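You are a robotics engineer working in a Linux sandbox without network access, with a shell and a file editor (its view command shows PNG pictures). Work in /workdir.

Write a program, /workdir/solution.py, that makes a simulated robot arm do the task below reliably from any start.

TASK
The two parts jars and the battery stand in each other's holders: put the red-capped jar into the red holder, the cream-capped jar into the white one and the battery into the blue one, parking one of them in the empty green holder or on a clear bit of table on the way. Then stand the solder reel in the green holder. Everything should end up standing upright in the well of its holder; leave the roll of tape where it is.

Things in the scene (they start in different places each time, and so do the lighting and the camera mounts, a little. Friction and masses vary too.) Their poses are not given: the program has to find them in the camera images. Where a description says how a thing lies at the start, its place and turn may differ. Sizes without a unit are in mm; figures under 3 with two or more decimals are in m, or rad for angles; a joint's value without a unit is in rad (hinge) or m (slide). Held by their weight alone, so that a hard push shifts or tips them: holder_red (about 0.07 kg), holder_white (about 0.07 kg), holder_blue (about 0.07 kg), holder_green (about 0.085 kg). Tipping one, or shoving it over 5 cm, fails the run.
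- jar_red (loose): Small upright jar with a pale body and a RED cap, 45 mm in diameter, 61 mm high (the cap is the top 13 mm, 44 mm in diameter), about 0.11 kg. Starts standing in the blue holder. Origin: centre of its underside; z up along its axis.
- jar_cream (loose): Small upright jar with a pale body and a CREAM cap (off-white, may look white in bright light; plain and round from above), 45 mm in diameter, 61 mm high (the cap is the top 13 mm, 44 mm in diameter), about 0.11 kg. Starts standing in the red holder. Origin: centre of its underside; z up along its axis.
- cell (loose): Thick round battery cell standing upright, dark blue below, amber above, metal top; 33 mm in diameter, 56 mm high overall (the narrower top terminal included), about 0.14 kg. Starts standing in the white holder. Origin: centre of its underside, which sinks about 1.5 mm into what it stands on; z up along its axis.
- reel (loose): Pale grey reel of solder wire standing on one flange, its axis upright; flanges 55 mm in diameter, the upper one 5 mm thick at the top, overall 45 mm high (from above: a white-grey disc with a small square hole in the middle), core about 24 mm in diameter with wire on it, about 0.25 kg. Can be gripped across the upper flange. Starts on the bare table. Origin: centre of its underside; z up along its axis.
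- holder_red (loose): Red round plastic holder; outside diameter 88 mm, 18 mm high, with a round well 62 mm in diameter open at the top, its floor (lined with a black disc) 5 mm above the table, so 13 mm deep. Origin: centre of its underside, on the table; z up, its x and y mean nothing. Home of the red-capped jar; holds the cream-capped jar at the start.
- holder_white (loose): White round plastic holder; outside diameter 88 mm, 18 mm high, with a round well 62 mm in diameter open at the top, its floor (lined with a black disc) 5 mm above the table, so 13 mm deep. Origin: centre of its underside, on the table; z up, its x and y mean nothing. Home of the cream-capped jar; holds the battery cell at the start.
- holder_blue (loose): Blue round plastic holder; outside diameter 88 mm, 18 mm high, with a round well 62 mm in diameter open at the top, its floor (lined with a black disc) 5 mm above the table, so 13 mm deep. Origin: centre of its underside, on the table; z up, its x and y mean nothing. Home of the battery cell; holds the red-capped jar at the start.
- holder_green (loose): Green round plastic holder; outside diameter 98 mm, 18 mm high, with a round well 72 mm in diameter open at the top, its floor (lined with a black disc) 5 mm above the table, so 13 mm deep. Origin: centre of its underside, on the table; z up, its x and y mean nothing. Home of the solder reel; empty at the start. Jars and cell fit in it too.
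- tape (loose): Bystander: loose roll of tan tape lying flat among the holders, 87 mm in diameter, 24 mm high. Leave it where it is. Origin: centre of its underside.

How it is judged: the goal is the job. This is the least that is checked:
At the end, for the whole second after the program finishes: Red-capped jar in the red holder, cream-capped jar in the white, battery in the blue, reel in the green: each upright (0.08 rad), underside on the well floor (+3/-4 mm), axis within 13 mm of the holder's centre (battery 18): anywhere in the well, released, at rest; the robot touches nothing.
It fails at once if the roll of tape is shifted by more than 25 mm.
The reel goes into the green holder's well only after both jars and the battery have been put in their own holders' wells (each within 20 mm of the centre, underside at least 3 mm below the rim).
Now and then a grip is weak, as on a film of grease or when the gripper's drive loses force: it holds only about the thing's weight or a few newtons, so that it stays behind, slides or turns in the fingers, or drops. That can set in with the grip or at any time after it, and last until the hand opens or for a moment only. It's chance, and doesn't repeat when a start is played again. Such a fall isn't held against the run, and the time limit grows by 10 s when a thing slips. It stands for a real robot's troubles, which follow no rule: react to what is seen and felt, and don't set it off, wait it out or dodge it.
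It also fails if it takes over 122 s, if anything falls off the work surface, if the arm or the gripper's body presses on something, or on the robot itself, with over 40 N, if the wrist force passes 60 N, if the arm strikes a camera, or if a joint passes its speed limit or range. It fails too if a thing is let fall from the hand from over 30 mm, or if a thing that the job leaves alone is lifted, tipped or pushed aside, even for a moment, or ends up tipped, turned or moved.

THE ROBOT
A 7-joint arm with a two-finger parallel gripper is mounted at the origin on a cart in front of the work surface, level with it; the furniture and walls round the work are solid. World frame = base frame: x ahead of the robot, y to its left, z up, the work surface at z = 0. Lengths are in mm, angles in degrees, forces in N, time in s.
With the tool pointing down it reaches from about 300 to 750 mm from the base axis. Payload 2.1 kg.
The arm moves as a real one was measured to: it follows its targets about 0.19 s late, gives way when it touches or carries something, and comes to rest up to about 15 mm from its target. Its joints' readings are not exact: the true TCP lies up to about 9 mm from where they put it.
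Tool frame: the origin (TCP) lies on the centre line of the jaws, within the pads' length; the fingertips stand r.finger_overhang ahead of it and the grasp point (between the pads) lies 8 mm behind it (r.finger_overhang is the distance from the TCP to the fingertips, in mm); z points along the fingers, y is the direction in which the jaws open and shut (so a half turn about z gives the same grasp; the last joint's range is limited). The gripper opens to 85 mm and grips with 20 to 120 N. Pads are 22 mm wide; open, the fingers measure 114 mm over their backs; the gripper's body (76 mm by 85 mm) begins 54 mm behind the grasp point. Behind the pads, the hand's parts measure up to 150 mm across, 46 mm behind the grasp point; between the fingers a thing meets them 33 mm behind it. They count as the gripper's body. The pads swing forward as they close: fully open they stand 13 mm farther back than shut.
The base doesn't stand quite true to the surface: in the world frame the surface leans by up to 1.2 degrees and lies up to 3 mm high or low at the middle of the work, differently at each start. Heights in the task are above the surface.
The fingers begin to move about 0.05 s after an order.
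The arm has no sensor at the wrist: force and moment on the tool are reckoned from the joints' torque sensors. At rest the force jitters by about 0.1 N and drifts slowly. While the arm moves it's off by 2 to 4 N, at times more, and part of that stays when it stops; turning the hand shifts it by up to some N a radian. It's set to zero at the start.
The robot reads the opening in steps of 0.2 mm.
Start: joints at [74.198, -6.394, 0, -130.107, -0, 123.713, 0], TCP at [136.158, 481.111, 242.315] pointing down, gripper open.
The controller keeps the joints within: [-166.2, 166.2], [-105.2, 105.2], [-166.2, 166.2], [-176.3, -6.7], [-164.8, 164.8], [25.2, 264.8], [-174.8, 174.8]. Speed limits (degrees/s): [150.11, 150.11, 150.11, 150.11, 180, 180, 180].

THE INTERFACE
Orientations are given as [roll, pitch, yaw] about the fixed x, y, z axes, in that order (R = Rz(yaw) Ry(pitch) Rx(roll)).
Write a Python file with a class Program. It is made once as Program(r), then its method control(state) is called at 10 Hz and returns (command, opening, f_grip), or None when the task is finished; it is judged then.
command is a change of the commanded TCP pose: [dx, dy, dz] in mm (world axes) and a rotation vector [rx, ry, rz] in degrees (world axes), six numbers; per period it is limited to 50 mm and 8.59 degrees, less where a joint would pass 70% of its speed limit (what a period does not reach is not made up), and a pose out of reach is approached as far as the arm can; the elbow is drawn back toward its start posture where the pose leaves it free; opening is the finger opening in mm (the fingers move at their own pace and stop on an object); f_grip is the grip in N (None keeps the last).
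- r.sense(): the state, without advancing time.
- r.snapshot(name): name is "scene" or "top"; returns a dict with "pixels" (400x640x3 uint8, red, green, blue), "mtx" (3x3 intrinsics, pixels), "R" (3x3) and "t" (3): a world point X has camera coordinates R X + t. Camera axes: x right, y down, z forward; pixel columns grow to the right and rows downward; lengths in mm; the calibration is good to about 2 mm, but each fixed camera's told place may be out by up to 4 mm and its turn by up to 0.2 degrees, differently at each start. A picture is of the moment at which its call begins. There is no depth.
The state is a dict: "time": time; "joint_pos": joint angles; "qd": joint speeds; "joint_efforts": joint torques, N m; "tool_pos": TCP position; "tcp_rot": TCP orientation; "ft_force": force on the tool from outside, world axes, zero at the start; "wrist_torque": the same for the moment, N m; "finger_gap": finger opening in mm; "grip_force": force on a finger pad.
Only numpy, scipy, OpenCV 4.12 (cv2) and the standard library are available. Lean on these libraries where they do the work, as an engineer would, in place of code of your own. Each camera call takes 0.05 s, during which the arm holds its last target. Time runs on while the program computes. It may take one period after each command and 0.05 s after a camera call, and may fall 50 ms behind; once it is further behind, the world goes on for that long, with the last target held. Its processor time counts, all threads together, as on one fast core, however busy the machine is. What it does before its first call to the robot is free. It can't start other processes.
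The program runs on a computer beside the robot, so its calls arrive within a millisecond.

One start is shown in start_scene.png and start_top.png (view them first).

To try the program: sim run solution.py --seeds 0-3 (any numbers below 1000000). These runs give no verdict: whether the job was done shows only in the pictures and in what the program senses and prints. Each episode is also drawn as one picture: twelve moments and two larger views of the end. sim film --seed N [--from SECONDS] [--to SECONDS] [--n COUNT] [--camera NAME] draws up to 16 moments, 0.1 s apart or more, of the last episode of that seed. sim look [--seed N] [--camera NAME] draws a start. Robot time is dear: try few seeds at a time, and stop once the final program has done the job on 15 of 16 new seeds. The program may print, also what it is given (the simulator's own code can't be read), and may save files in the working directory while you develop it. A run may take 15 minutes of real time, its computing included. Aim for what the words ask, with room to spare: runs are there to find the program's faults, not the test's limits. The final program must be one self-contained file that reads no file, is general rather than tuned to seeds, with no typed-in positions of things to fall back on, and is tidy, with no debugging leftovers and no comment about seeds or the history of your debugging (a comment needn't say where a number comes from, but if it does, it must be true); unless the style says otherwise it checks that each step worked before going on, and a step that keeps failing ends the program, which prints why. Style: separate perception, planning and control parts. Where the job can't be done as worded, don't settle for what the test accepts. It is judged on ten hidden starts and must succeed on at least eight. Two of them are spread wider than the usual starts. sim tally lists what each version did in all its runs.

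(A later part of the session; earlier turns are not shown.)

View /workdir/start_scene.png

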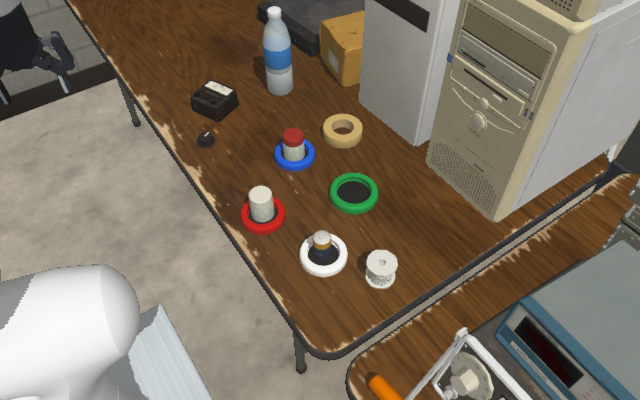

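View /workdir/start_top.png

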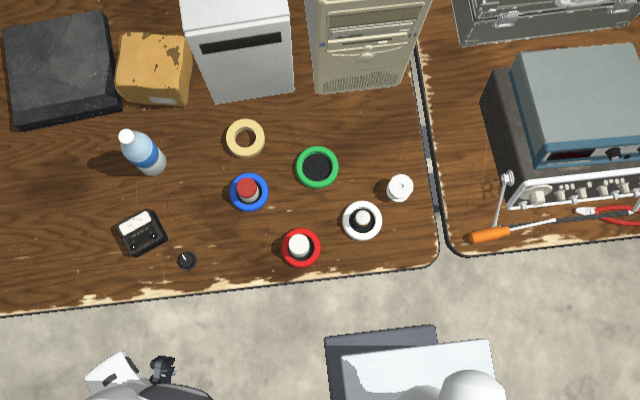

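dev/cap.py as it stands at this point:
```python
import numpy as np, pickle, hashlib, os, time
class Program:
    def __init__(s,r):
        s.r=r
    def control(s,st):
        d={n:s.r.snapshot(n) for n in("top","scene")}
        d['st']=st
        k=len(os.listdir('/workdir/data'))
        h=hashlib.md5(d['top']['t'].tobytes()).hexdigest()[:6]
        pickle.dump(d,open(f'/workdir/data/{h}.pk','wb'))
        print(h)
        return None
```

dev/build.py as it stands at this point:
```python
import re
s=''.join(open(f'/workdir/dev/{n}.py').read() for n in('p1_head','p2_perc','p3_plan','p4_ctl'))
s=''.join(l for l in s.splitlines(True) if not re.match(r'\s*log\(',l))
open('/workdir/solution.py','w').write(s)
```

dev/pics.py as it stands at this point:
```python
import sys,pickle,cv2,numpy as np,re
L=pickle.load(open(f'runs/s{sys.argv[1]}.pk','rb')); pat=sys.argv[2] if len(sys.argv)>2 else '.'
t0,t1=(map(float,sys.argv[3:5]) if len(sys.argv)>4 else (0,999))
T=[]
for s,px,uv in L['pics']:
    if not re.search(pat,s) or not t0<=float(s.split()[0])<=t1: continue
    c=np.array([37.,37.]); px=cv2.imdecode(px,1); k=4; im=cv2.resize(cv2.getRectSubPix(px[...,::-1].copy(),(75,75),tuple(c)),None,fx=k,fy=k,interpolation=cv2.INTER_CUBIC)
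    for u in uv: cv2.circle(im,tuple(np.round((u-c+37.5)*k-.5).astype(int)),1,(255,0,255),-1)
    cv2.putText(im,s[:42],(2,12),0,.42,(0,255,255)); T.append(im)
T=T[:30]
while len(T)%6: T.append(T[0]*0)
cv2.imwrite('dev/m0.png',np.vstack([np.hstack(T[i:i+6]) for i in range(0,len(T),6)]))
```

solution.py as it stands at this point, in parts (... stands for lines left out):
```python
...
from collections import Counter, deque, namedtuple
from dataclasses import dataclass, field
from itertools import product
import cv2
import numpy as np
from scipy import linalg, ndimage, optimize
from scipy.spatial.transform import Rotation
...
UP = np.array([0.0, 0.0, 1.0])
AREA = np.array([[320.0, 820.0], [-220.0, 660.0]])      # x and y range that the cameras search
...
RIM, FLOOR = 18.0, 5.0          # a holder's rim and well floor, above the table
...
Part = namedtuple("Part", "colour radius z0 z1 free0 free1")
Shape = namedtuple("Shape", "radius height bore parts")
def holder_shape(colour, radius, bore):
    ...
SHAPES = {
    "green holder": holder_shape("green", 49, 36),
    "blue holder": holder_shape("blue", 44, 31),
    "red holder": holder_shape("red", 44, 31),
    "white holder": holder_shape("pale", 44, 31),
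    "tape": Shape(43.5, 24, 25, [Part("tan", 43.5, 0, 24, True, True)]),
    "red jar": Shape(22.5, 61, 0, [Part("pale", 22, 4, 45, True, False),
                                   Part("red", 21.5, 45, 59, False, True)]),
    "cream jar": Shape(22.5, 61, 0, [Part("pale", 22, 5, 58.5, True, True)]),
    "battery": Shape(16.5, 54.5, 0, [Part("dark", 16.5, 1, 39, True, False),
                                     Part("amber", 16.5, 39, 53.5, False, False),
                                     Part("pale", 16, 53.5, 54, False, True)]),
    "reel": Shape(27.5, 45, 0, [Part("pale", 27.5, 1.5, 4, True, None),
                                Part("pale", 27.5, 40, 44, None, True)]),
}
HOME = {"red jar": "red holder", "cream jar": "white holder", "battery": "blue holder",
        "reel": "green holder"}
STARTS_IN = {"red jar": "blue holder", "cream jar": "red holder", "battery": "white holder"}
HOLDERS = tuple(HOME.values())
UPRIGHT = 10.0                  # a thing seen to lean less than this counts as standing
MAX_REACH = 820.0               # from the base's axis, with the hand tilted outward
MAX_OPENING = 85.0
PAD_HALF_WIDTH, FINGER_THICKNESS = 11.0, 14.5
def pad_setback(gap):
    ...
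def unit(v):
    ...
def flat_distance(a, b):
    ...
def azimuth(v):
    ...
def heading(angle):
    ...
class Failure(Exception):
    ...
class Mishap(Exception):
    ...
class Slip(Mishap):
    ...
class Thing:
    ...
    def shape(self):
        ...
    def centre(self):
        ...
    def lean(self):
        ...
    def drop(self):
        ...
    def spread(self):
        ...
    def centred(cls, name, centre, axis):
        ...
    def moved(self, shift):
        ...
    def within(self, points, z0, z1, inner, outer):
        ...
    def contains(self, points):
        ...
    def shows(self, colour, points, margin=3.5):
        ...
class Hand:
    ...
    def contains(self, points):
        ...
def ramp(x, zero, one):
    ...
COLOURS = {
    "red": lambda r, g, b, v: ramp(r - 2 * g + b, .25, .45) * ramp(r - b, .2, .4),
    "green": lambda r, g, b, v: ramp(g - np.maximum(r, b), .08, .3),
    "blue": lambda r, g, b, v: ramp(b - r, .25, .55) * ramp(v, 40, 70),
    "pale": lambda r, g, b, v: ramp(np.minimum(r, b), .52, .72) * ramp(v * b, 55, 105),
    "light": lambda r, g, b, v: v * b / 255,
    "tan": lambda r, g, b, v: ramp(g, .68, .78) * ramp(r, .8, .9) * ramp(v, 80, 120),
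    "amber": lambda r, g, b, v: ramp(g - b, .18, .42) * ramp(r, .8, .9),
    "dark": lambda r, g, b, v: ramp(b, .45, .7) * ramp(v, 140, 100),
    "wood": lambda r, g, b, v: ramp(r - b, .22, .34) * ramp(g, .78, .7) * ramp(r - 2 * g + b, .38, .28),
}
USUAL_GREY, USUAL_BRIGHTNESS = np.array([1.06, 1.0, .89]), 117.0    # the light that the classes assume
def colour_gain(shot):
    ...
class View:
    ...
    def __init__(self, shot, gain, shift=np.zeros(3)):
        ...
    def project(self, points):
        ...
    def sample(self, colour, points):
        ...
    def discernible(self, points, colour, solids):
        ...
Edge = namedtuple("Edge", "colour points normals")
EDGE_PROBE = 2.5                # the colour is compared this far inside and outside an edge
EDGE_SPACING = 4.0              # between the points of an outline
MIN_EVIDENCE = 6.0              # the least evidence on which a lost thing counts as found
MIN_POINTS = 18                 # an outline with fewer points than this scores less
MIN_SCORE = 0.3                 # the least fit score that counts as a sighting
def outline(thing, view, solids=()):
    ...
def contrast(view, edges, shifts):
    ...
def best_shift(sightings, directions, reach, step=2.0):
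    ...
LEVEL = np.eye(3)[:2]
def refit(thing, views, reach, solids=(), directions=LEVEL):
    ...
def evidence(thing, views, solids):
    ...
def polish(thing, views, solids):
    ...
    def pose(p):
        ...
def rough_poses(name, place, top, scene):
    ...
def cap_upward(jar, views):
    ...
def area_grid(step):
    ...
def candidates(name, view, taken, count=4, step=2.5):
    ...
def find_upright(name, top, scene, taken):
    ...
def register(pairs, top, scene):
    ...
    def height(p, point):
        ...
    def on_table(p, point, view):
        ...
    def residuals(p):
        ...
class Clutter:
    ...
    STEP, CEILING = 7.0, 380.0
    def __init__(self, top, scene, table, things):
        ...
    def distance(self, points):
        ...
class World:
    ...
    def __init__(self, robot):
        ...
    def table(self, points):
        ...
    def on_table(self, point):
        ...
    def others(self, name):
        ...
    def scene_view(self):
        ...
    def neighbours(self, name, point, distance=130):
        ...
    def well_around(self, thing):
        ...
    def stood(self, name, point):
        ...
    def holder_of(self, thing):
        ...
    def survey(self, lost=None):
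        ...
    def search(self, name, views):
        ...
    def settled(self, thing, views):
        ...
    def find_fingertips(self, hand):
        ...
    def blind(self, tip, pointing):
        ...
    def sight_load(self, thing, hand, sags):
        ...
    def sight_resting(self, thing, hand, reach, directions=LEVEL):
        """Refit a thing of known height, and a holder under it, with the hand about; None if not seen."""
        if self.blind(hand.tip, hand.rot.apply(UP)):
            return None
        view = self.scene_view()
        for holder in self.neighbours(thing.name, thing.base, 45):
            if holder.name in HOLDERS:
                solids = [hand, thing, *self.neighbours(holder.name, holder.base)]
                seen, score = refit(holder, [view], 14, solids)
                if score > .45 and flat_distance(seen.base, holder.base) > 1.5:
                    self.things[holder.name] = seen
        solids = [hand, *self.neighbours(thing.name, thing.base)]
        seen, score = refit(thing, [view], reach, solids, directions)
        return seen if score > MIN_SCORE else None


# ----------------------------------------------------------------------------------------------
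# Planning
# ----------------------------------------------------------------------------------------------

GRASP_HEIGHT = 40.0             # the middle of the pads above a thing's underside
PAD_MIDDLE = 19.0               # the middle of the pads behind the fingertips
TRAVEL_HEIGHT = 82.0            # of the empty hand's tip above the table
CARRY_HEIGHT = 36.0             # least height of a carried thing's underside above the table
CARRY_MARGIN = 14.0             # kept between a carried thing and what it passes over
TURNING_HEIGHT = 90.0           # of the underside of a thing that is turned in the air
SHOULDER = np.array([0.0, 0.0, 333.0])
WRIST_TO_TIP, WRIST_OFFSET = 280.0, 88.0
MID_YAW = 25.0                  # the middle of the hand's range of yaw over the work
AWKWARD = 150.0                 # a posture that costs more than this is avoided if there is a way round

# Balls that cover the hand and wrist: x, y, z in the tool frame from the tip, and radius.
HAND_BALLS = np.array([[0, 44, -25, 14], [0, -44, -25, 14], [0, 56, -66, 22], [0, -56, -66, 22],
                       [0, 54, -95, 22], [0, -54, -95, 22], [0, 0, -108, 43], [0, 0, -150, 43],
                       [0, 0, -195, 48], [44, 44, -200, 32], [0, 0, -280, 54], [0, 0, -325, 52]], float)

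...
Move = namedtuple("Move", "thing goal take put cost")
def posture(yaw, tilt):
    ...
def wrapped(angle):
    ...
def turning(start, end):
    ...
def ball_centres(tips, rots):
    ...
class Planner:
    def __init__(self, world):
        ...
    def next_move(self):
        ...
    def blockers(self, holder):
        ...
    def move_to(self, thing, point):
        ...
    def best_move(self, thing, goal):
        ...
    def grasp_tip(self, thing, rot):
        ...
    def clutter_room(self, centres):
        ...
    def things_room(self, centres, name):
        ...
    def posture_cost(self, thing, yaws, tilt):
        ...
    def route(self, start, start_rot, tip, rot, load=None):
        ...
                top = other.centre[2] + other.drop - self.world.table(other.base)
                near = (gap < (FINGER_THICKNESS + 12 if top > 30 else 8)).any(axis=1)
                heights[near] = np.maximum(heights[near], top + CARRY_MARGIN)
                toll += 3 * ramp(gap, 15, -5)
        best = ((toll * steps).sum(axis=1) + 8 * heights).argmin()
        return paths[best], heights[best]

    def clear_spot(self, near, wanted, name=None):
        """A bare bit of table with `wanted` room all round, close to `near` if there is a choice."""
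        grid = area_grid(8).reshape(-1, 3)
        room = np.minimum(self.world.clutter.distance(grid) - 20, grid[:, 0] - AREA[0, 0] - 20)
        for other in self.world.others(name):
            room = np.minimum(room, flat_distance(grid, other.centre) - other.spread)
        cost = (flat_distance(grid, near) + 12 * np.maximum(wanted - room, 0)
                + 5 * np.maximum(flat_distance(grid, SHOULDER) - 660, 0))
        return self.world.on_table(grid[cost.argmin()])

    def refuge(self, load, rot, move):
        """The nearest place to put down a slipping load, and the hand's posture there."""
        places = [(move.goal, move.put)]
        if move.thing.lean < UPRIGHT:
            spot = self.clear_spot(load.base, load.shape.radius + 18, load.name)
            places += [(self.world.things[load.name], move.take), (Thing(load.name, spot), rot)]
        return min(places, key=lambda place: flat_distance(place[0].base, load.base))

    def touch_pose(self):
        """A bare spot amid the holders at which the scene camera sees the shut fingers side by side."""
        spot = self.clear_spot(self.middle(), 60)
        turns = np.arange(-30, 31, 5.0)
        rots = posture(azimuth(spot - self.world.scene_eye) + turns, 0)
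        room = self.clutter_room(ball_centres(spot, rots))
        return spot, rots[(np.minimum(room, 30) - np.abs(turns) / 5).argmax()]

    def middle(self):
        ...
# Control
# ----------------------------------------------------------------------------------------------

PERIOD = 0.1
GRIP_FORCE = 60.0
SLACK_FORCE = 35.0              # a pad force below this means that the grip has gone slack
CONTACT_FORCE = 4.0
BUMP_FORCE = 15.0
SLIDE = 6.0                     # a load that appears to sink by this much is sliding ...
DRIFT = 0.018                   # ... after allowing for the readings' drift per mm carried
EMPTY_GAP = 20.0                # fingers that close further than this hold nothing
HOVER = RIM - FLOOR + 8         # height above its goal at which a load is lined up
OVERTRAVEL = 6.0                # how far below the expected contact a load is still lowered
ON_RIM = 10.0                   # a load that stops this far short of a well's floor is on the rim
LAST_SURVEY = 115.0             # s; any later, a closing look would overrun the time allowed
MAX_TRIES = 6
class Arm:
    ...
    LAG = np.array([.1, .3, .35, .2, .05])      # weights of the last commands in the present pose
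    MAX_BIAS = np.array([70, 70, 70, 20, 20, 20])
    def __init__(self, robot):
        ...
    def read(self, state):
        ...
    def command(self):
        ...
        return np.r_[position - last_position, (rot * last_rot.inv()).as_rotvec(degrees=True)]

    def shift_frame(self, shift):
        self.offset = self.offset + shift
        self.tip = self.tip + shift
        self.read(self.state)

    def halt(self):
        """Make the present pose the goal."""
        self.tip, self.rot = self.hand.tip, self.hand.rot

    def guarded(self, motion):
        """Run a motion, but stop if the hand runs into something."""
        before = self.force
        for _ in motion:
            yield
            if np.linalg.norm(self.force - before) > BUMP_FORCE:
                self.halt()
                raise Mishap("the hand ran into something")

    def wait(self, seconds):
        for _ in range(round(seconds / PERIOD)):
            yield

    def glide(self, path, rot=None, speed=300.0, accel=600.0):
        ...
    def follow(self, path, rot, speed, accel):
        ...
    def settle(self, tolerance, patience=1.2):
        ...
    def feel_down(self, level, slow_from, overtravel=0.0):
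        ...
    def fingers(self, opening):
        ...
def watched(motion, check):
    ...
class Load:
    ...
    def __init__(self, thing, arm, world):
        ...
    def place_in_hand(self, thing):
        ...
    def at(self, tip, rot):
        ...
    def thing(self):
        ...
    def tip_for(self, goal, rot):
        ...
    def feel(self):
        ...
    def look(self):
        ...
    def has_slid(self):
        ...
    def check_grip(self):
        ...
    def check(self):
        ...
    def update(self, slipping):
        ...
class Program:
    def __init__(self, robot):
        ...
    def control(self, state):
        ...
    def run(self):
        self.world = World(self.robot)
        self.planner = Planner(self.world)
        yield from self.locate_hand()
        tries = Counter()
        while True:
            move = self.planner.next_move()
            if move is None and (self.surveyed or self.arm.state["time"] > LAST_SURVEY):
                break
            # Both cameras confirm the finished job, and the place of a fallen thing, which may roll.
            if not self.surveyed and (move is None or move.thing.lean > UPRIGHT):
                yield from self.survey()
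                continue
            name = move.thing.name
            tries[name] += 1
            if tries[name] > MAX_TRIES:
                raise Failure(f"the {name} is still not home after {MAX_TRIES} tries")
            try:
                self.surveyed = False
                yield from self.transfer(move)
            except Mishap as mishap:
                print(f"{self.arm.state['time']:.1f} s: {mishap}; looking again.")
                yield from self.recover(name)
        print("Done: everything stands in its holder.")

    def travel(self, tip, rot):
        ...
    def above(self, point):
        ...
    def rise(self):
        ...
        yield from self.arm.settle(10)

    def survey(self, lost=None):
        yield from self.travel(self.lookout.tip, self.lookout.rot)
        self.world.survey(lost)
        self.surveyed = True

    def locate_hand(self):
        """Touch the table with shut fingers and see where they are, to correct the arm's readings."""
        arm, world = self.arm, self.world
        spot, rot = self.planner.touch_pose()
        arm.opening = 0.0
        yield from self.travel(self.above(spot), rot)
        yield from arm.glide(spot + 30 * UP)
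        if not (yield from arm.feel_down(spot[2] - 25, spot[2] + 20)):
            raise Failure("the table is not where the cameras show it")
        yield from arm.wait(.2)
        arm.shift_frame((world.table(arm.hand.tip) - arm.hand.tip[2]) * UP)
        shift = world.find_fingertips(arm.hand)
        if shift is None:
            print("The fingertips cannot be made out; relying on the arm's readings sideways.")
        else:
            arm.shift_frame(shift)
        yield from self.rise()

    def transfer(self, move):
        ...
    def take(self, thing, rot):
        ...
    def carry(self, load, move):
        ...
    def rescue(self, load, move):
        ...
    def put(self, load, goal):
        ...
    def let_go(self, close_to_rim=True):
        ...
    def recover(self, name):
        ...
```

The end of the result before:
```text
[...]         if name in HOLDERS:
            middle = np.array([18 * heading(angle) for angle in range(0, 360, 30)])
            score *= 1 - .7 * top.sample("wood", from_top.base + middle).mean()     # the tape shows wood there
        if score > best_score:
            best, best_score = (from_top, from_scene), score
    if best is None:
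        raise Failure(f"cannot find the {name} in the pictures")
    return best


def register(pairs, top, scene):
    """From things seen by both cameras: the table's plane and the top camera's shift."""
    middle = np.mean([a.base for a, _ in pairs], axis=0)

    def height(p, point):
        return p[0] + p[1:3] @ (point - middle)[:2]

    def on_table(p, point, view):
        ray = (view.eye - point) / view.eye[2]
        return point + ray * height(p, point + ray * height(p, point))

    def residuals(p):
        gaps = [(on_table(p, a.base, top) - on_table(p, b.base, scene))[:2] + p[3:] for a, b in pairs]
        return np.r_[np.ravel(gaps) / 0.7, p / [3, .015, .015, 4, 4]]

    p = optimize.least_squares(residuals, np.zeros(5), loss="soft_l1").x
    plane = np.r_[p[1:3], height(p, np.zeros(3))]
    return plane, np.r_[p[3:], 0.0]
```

```bash
cd /workdir && ls data | head -30; sim run dev/cap.py --seeds 208 | tee /tmp/c.txt; h=$(grep -E '^\s+[0-9a-f]{6}$' /tmp/c.txt | tr -d ' '); mv data/$h.pk data/s208.pk
cat > dev/t8.py <<'E'
import sys,pickle,time,glob
exec(''.join(open(f'dev/{n}.py').read() for n in('p1_head','p2_perc','p3_plan')))
np.set_printoptions(suppress=True,precision=0,linewidth=220)
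def log(*a,pic=None): pass
class R:
    def __init__(s,d): s.d=d
    def snapshot(s,n): return s.d[n]
if __name__=='__main__':
 for f in sorted(glob.glob('data/s*.pk'),key=lambda f:int(f[6:-3])):
    d=pickle.load(open(f,'rb')); w=World(R(d)); p=Planner(w)
    t0=time.process_time(); spot,rot=p.touch_pose(); T=time.process_time()-t0
    c=ball_centres(spot,rot); r=w.clutter.distance(c)-HAND_BALLS[:,3]
    o=[]
    room=min(flat_distance(spot,t.centre)-t.spread for t in w.things.values())
    tr=p.things_room(c,None)
    while m:=p.next_move():
        tip=p.grasp_tip(m.thing,m.take); e=p.grasp_tip(m.goal,m.put)
        o.append(f"{p.clutter_room(ball_centres(tip,m.take)):.0f}/{p.clutter_room(ball_centres(e,m.put)):.0f}"); w.things[m.thing.name]=m.goal
    print(f[5:-3],spot,f"yaw {rot.as_euler('xyz',degrees=True)[2]:.0f} room {r.min():.0f} ball {r.argmin()} flat {room:.0f} things {tr:.0f} d {flat_distance(spot,p.middle()):.0f} {T:.2f}s",' '.join(o))
E
python3 dev/t8.py
```

```text
s0.pk
s1.pk
s10.pk
s11.pk
s12.pk
s13.pk
s14.pk
s15.pk
s16.pk
s17.pk
s18.pk
s19.pk
s2.pk
s20.pk
s21.pk
s22.pk
s23.pk
s3.pk
s4.pk
s5.pk
s6.pk
s7.pk
s8.pk
s9.pk
seed 208: ran (1.4 s)
  peaks (forces smoothed over 0.04 s; joint_speed as a share of its limit): {'wrist_N': 0.03, 'joint_speed': 0.0}
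  printed:
    3a14fb
1 run
s0 [600. 164.  -0.] yaw 47 room 54 ball 9 flat 60 things 11 d 106 0.00s 115/130 55/114 37/52 130/35 34/130
s1 [512. 180.   0.] yaw 54 room 120 ball 3 flat 59 things 5 d 48 0.00s 111/60 74/112 30/70 81/30 77/60
s2 [464. 284.   1.] yaw 62 room 96 ball 3 flat 60 things 7 d 85 0.00s 175/54 93/174 53/91 54/49 108/54
s3 [544. 300.  -2.] yaw 56 room 108 ball 9 flat 59 things 2 d 55 0.00s 104/32 84/94 61/87 32/60 56/32
s4 [488. 188.   6.] yaw 56 room 167 ball 9 flat 63 things 15 d 71 0.00s 99/82 28/97 52/28 82/34 30/117
s5 [568. 180.   1.] yaw 49 room 89 ball 9 flat 62 things 2 d 53 0.00s 28/52 92/29 56/95 54/52 138/53
s6 [624. 196.   0.] yaw 48 room 40 ball 9 flat 60 things 18 d 109 0.00s 69/133 59/68 80/53 133/80 28/129
s7 [440. 172.  -2.] yaw 57 room 171 ball 3 flat 61 things 6 d 117 0.00s 68/29 30/68 102/28 29/102 75/29
s8 [552.  44.   1.] yaw 40 room 77 ball 2 flat 57 things 14 d 147 0.00s 40/89 124/40 81/120 89/81 41/89
s9 [512. 188.   1.] yaw 52 room 145 ball 9 flat 62 things 5 d 26 0.00s 90/114 28/91 46/28 114/48 96/113
s10 [528. 300.   5.] yaw 57 room 129 ball 3 flat 67 things 21 d 15 0.00s 32/34 27/49 29/28 33/31 51/32
s11 [432. 276.  -2.] yaw 61 room 83 ball 3 flat 61 things 12 d 91 0.00s 28/25 110/27 27/120 29/33 166/25
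s12 [608. 220.   1.] yaw 49 room 50 ball 9 flat 62 things 10 d 88 0.00s 58/104 140/55 28/139 104/30 62/104
s13 [480. 204.  -0.] yaw 57 room 160 ball 3 flat 63 things 5 d 8 0.00s 56/103 123/57 83/126 103/84 32/141
s14 [608. 124.   1.] yaw 43 room 41 ball 9 flat 67 things 20 d 105 0.00s 157/47 73/153 50/67 47/49 77/46
s15 [480. 372.   1.] yaw 62 room 49 ball 3 flat 60 things 24 d 145 0.00s 34/136 86/29 42/72 136/43 95/135
s16 [520. 116.   1.] yaw 49 room 134 ball 3 flat 62 things 21 d 37 0.00s 78/28 49/72 95/52 28/95 53/28
s17 [480. 276.   4.] yaw 61 room 114 ball 3 flat 61 things 8 d 108 0.00s 29/106 34/29 71/27 106/75 23/106
s18 [576. 180.   1.] yaw 48 room 83 ball 9 flat 82 things 38 d 3 0.00s 126/29 28/127 112/31 29/112 28/29
s19 [544. 300.  -1.] yaw 57 room 107 ball 9 flat 60 things 5 d 37 0.00s 29/194 28/31 71/30 186/66 63/186
s20 [552. 140.   1.] yaw 46 room 97 ball 9 flat 59 things 18 d 6 0.00s 29/127 78/31 82/79 107/80 26/107
s21 [464. 244.   3.] yaw 60 room 94 ball 3 flat 60 things 14 d 85 0.00s 63/74 100/66 132/104 74/134 28/72
s22 [504. 132.  -1.] yaw 49 room 139 ball 9 flat 61 things 7 d 19 0.00s 174/40 67/176 98/72 40/97 98/38
s23 [496. 204.   1.] yaw 55 room 132 ball 3 flat 60 things 5 d 33 0.00s 49/28 74/51 143/75 28/142 27/29
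s208 [656.  52.   0.] yaw 6 room 7 ball 9 flat 59 things 2 d 139 0.00s 135/29 97/108 58/95 29/55 43/28
```

```bash
cd /workdir && cat > /tmp/o.py <<'E'
import sys; sys.argv=['x']
src=open('dev/t8.py').read().split("if __name__")[0]; exec(src)
outs=[]
for s in (208,3):
    d=pickle.load(open(f'data/s{s}.pk','rb')); st=d['st']
    rot=Rotation.from_euler('xyz',st['tcp_rot'],degrees=True); 
    import re
    tip=np.array(st['tool_pos'])+OV*rot.apply(UP) if 'OV' in globals() else np.array(st['tool_pos'])+10*rot.apply(UP)
    v=View(d['top'],np.ones(3)); im=cv2.resize(d['top']['pixels'][280:400,20:240,::-1],None,fx=5,fy=5,interpolation=cv2.INTER_CUBIC)
    for c,r in zip(ball_centres(tip,rot),HAND_BALLS[:,3]):
        uv=v.project(c); rr=np.linalg.norm(v.project(c+[r,0,0])-uv)
        cv2.circle(im,tuple(np.int32((uv-[20,280]+.5)*5)),int(rr*5),(0,0,255) if r==32 else (0,255,0),1)
    outs.append(im)
cv2.imwrite('dev/m0.png',np.vstack(outs))
w=World(R(pickle.load(open('data/s208.pk','rb'))))
for z in (60,120,180,200,220,250,280,330): 
    xs=np.arange(650,820,2.); pts=np.stack([xs,0*xs+20,0*xs+z],-1); dd=w.clutter.distance(pts); print(z,xs[np.argmax(dd<0)])
E
python3 /tmp/o.py; grep -n overhang dev/*.py | head -3
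```

View /workdir/dev/m0.png

```text
60 744.0
120 744.0
180 744.0
200 744.0
220 744.0
250 744.0
280 744.0
330 744.0
dev/p4_ctl.py:29:        self.overhang = robot.finger_overhang
dev/p4_ctl.py:44:        self.hand = Hand(self.tcp + self.overhang * rot.apply(UP) + self.offset, rot, state["finger_gap"])
dev/p4_ctl.py:56:        position = self.tip - self.offset - self.overhang * self.rot.apply(UP) + self.bias[:3]
```

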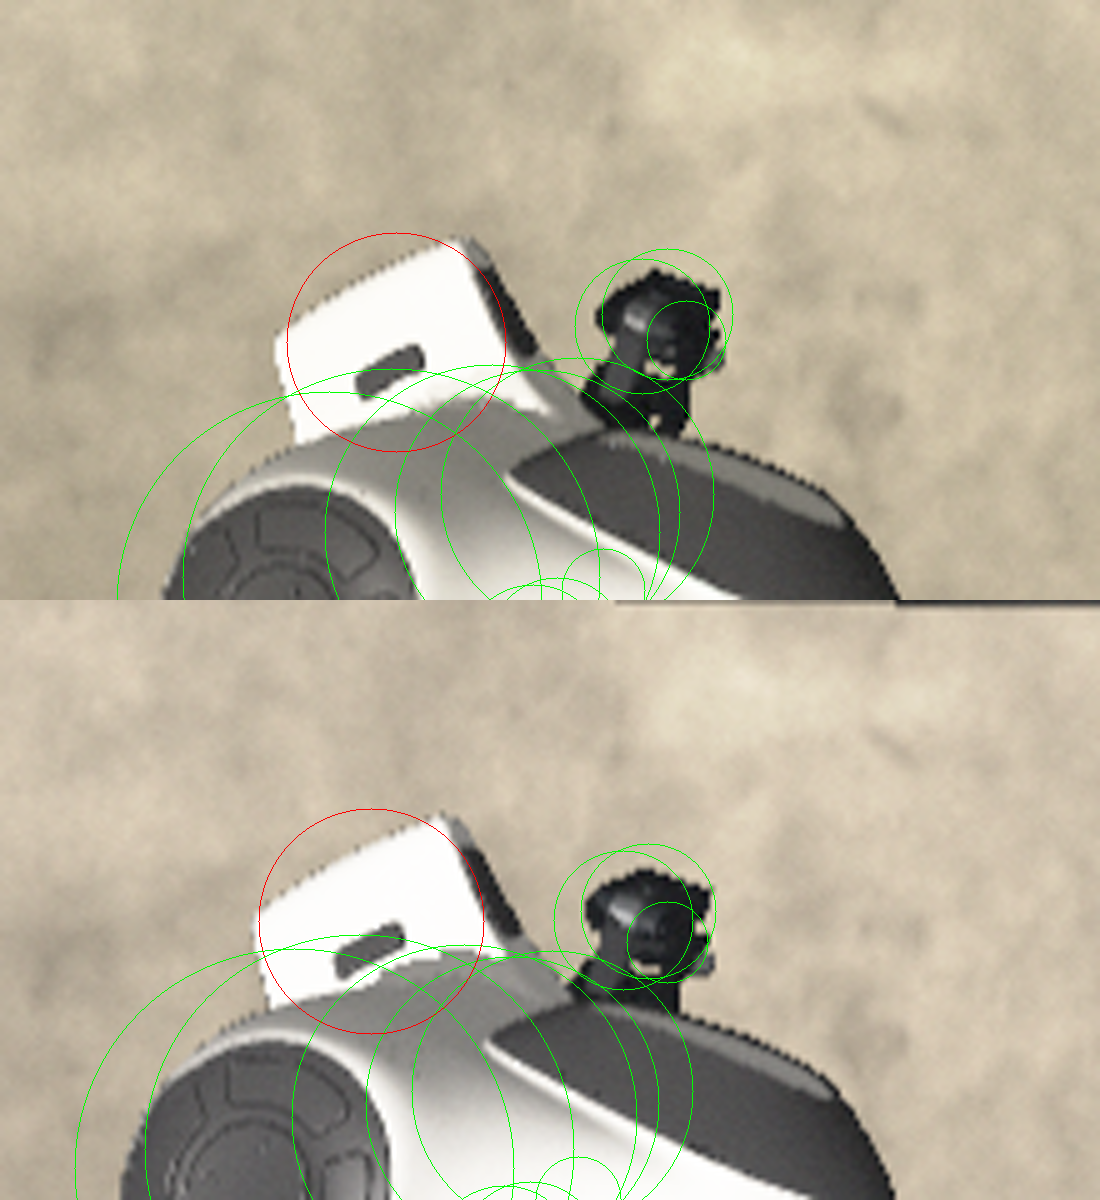

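```bash
cd /workdir && cp solution.py dev/solution_prev.py && python3 - <<'E'
def sub(f,a,b):
    s=open(f).read(); assert s.count(a)==1,(f,a); open(f,'w').write(s.replace(a,b))
P='dev/p3_plan.py'; C='dev/p4_ctl.py'
sub(P,"[44, 44, -200, 32]","[44, 44, -200, 38]")
sub(P,"AWKWARD = 150.0 ","HAND_ROOM = 40.0                # kept between hand and clutter at a spot that can be freely chosen\nAWKWARD = 150.0 ")
sub(P,'''    def clear_spot(self, near, wanted, name=None):
        """A bare bit of table with `wanted` room all round, close to `near` if there is a choice."""
''','''    def clear_spot(self, near, wanted, name=None, rot=None, hand_room=HAND_ROOM):
        """A bare bit of table with `wanted` room all round, close to `near` if there is a choice.

        Given the hand's posture, it also leaves room for the hand and wrist above it.
        """
''')
sub(P,'''SHOULDER) - 660, 0))
''','''SHOULDER) - 660, 0))
        if rot is not None:
            cost += 12 * np.maximum(hand_room - self.clutter_room(ball_centres(grid, rot)), 0)
''')
sub(P,"load.shape.radius + 18, load.name)","load.shape.radius + 18, load.name, rot)")
sub(P,'''    def touch_pose(self):''','''    def touch_pose(self, hand_room):''')
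sub(P,'''        spot = self.clear_spot(self.middle(), 60)
        turns = np.arange(-30, 31, 5.0)
        rots = posture(azimuth(spot - self.world.scene_eye) + turns, 0)
        room = self.clutter_room(ball_centres(spot, rots))
        return spot, rots[(np.minimum(room, 30) - np.abs(turns) / 5).argmax()]
''','''        middle, eye = self.middle(), self.world.scene_eye
        spot = self.clear_spot(middle, 60, rot=posture(azimuth(middle - eye), 0), hand_room=hand_room)
        turns = np.arange(-30, 31, 5.0)
        rots = posture(azimuth(spot - eye) + turns, 0)
        room = self.clutter_room(ball_centres(spot, rots))
        return spot, rots[(np.minimum(room, HAND_ROOM) - np.abs(turns) / 5).argmax()]
''')
sub(C,'''    def halt(self):
        """Make the present pose the goal."""
        self.tip, self.rot = self.hand.tip, self.hand.rot

    def guarded(self, motion):
        """Run a motion, but stop if the hand runs into something."""
        before = self.force
        for _ in motion:
            yield
            if np.linalg.norm(self.force - before) > BUMP_FORCE:
                self.halt()
                raise''','''    def guarded(self, motion):
        """Run a motion, but stop and give way if the hand runs into something."""
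        before = self.force
        for _ in motion:
            yield
            push = self.force - before
            if np.linalg.norm(push) > BUMP_FORCE and np.linalg.norm(self.force) > np.linalg.norm(before):
                self.tip, self.rot = self.hand.tip + GIVE_WAY * unit(push), self.hand.rot
                raise''')
sub(C,"BUMP_FORCE = 15.0\n","BUMP_FORCE = 15.0\nGIVE_WAY = 6.0                  # how far the hand backs off from a bump\n")
sub(C,'''    def locate_hand(self):
        """Touch the table with shut fingers and see where they are, to correct the arm's readings."""
        arm, world = self.arm, self.world
        spot, rot = self.planner.touch_pose()
''','''    def calibrate(self):
        """Locate the hand; after a mishap, try again further from the clutter."""
        for attempt in (1, 2, 3):
            try:
                yield from self.locate_hand(*self.planner.touch_pose(attempt * HAND_ROOM))
                return
            except Mishap as mishap:
                print(f"{self.arm.state['time']:.1f} s: {mishap} on the way to touch the table.")
                yield from self.rise()
        raise Failure("the table cannot be touched")

    def locate_hand(self, spot, rot):
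        """Touch the table with shut fingers and see where they are, to correct the arm's readings."""
        arm, world = self.arm, self.world
''')
sub(C,'''        if not (yield from arm.feel_down(spot[2] - 25, spot[2] + 20)):
            raise Failure("the table is not where the cameras show it")
''','''        touched = yield from arm.feel_down(spot[2] - 25, spot[2] + 20)
        if not touched or arm.hand.tip[2] > spot[2] + 18:
            raise Mishap("the first contact is not where the cameras show the table")
''')
sub(C,"        yield from self.locate_hand()\n","        yield from self.calibrate()\n")
sub(C,'''{mishap} on the way to touch the table.")''','''{mishap}; backing off.")''')
E
grep -n "halt" dev/*.py | grep -v -e trial -e prev; grep -h offset runs/s*.log | head -40
sed -i 's/p.touch_pose()/p.touch_pose(HAND_ROOM)/' dev/t8.py; python3 dev/t8.py
```

```text
6.5 offset [630.  170.    0.4] [-0.4 10.9 -1. ]
6.3 offset [512.  180.   -0.1] [-0.2  7.1  0.6]
6.2 offset [536.  308.    4.8] [-1.3 10.9  3.4]
6.9 offset [536.  156.    1.3] [0.9 6.  2.7]
6.8 offset [584. 156.   0.] [-1.3 11.3  1.2]
7.2 offset [568.   28.   -5.8] [-0.7  8.2 -1.3]
6.8 offset [584.  172.   -3.4] [-3.1  3.8 -0.7]
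5.5 offset [448.  116.   -0.3] [-3.1  4.2  1.1]
6.6 offset [552.  236.    0.7] [-1.1 10.9 -1. ]
5.3 offset [432.  276.   -1.6] [-8.4  3.1  3.1]
6.6 offset [608.  220.    1.3] [-1.3  6.9  0. ]
6.2 offset [480.  204.    0.2] [-2.9  8.2  0.3]
6.8 offset [608. 124.   1.] [-1.6 11.6  0.6]
6.0 offset [480. 372.   1.] [-2.7  6.   1.9]
6.3 offset [520.  116.    1.1] [ 2.  10.2 -1.6]
6.4 offset [480.  276.    3.7] [-3.3  8.7  2.4]
6.6 offset [576.  180.    1.1] [ 0.4  6.7 -0.9]
6.3 offset [544.  300.   -0.8] [-7.3  8.2 -1.2]
5.2 offset [464.  284.    1.3] [-5.3  9.8  1.8]
6.8 offset [552.  140.    1.4] [-1.1  6.2  0.2]
5.1 offset [456.  236.    2.9] [ 0.2 12.   0.8]
6.6 offset [504.  132.   -1.2] [-5.6  6.2  0.3]
6.5 offset [496.  204.    1.2] [-3.1  8.9 -0.7]
5.1 offset [448. 148.  -2.] [-5.3  6.  -0.4]
6.0 offset [544.  300.   -1.6] [-4.   6.2  0.7]
6.1 offset [488.  188.    6.5] [-6.4  6.   3.8]
6.5 offset [568.  180.    1.6] [-1.8  6.4  3.6]
6.6 offset [624.  196.    0.4] [ 2.  11.6  0.3]
5.1 offset [440.  172.   -1.8] [-2.9  7.3 -1.2]
6.9 offset [552.   44.    1.3] [2.9 7.6 2.4]
6.4 offset [512.  188.    1.2] [-3.6 10.2  2.5]
s0 [600. 164.  -0.] yaw 47 room 48 ball 9 flat 60 things 11 d 106 0.01s 109/124 55/108 35/52 124/31 34/124
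s1 [512. 180.   0.] yaw 54 room 120 ball 3 flat 59 things 5 d 48 0.01s 105/54 74/106 28/70 86/28 77/54
s2 [464. 284.   1.] yaw 62 room 96 ball 3 flat 60 things 7 d 85 0.01s 175/48 87/174 47/85 48/43 108/48
s3 [544. 300.  -2.] yaw 56 room 102 ball 9 flat 59 things 2 d 55 0.01s 98/28 84/88 55/87 28/54 56/28
s4 [488. 188.   6.] yaw 56 room 161 ball 9 flat 63 things 15 d 71 0.01s 99/76 31/97 55/28 76/31 29/113
s5 [568. 180.   1.] yaw 49 room 83 ball 9 flat 62 things 2 d 53 0.01s 30/49 90/31 50/95 54/46 138/53
s6 [416. 252.   2.] yaw 65 room 47 ball 3 flat 62 things 6 d 115 0.01s 69/133 53/68 74/47 133/74 31/126
s7 [440. 172.  -2.] yaw 57 room 171 ball 3 flat 61 things 6 d 117 0.01s 76/32 30/62 102/28 32/103 72/32
s8 [552.  44.   1.] yaw 40 room 77 ball 2 flat 57 things 14 d 147 0.01s 40/83 124/40 81/120 83/81 35/83
s9 [512. 188.   1.] yaw 52 room 139 ball 9 flat 62 things 5 d 26 0.01s 84/114 25/85 51/29 114/42 96/113
s10 [528. 300.   5.] yaw 57 room 124 ball 9 flat 67 things 21 d 15 0.01s 28/34 29/56 32/32 33/31 51/32
s11 [432. 276.  -2.] yaw 61 room 83 ball 3 flat 61 things 12 d 91 0.01s 28/29 104/27 30/123 29/30 163/28
s12 [608. 220.   1.] yaw 49 room 44 ball 9 flat 62 things 10 d 88 0.01s 58/98 134/55 31/135 98/28 62/98
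s13 [480. 204.  -0.] yaw 57 room 160 ball 3 flat 63 things 5 d 8 0.01s 56/97 123/57 77/126 97/78 30/137
s14 [496. 292.   0.] yaw 59 room 115 ball 3 flat 60 things 6 d 106 0.01s 151/47 67/147 50/61 47/45 77/46
s15 [480. 372.   1.] yaw 62 room 49 ball 3 flat 60 things 24 d 145 0.01s 29/136 80/28 36/66 136/37 95/135
s16 [520. 116.   1.] yaw 49 room 130 ball 9 flat 62 things 21 d 37 0.01s 82/32 49/66 95/52 32/92 53/32
s17 [480. 276.   4.] yaw 61 room 114 ball 3 flat 61 things 8 d 108 0.01s 29/100 29/29 68/31 100/75 27/109
s18 [576. 180.   1.] yaw 48 room 77 ball 9 flat 82 things 38 d 3 0.01s 126/27 29/128 112/29 27/112 28/27
s19 [544. 300.  -1.] yaw 57 room 101 ball 9 flat 60 things 5 d 37 0.01s 25/194 29/31 71/31 180/66 63/180
s20 [552. 140.   1.] yaw 46 room 91 ball 9 flat 59 things 18 d 6 0.01s 31/131 78/28 82/79 101/80 26/101
s21 [464. 244.   3.] yaw 60 room 94 ball 3 flat 60 things 14 d 85 0.01s 57/74 94/60 126/98 74/128 28/72
s22 [504. 132.  -1.] yaw 49 room 133 ball 9 flat 61 things 7 d 19 0.01s 174/40 67/176 92/72 40/91 92/38
s23 [496. 204.   1.] yaw 55 room 132 ball 3 flat 60 things 5 d 33 0.01s 49/28 68/51 143/69 28/142 29/29
s208 [568. 116.   2.] yaw 46 room 75 ball 9 flat 50 things -0 d 37 0.01s 129/30 97/102 58/95 30/55 43/29
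```

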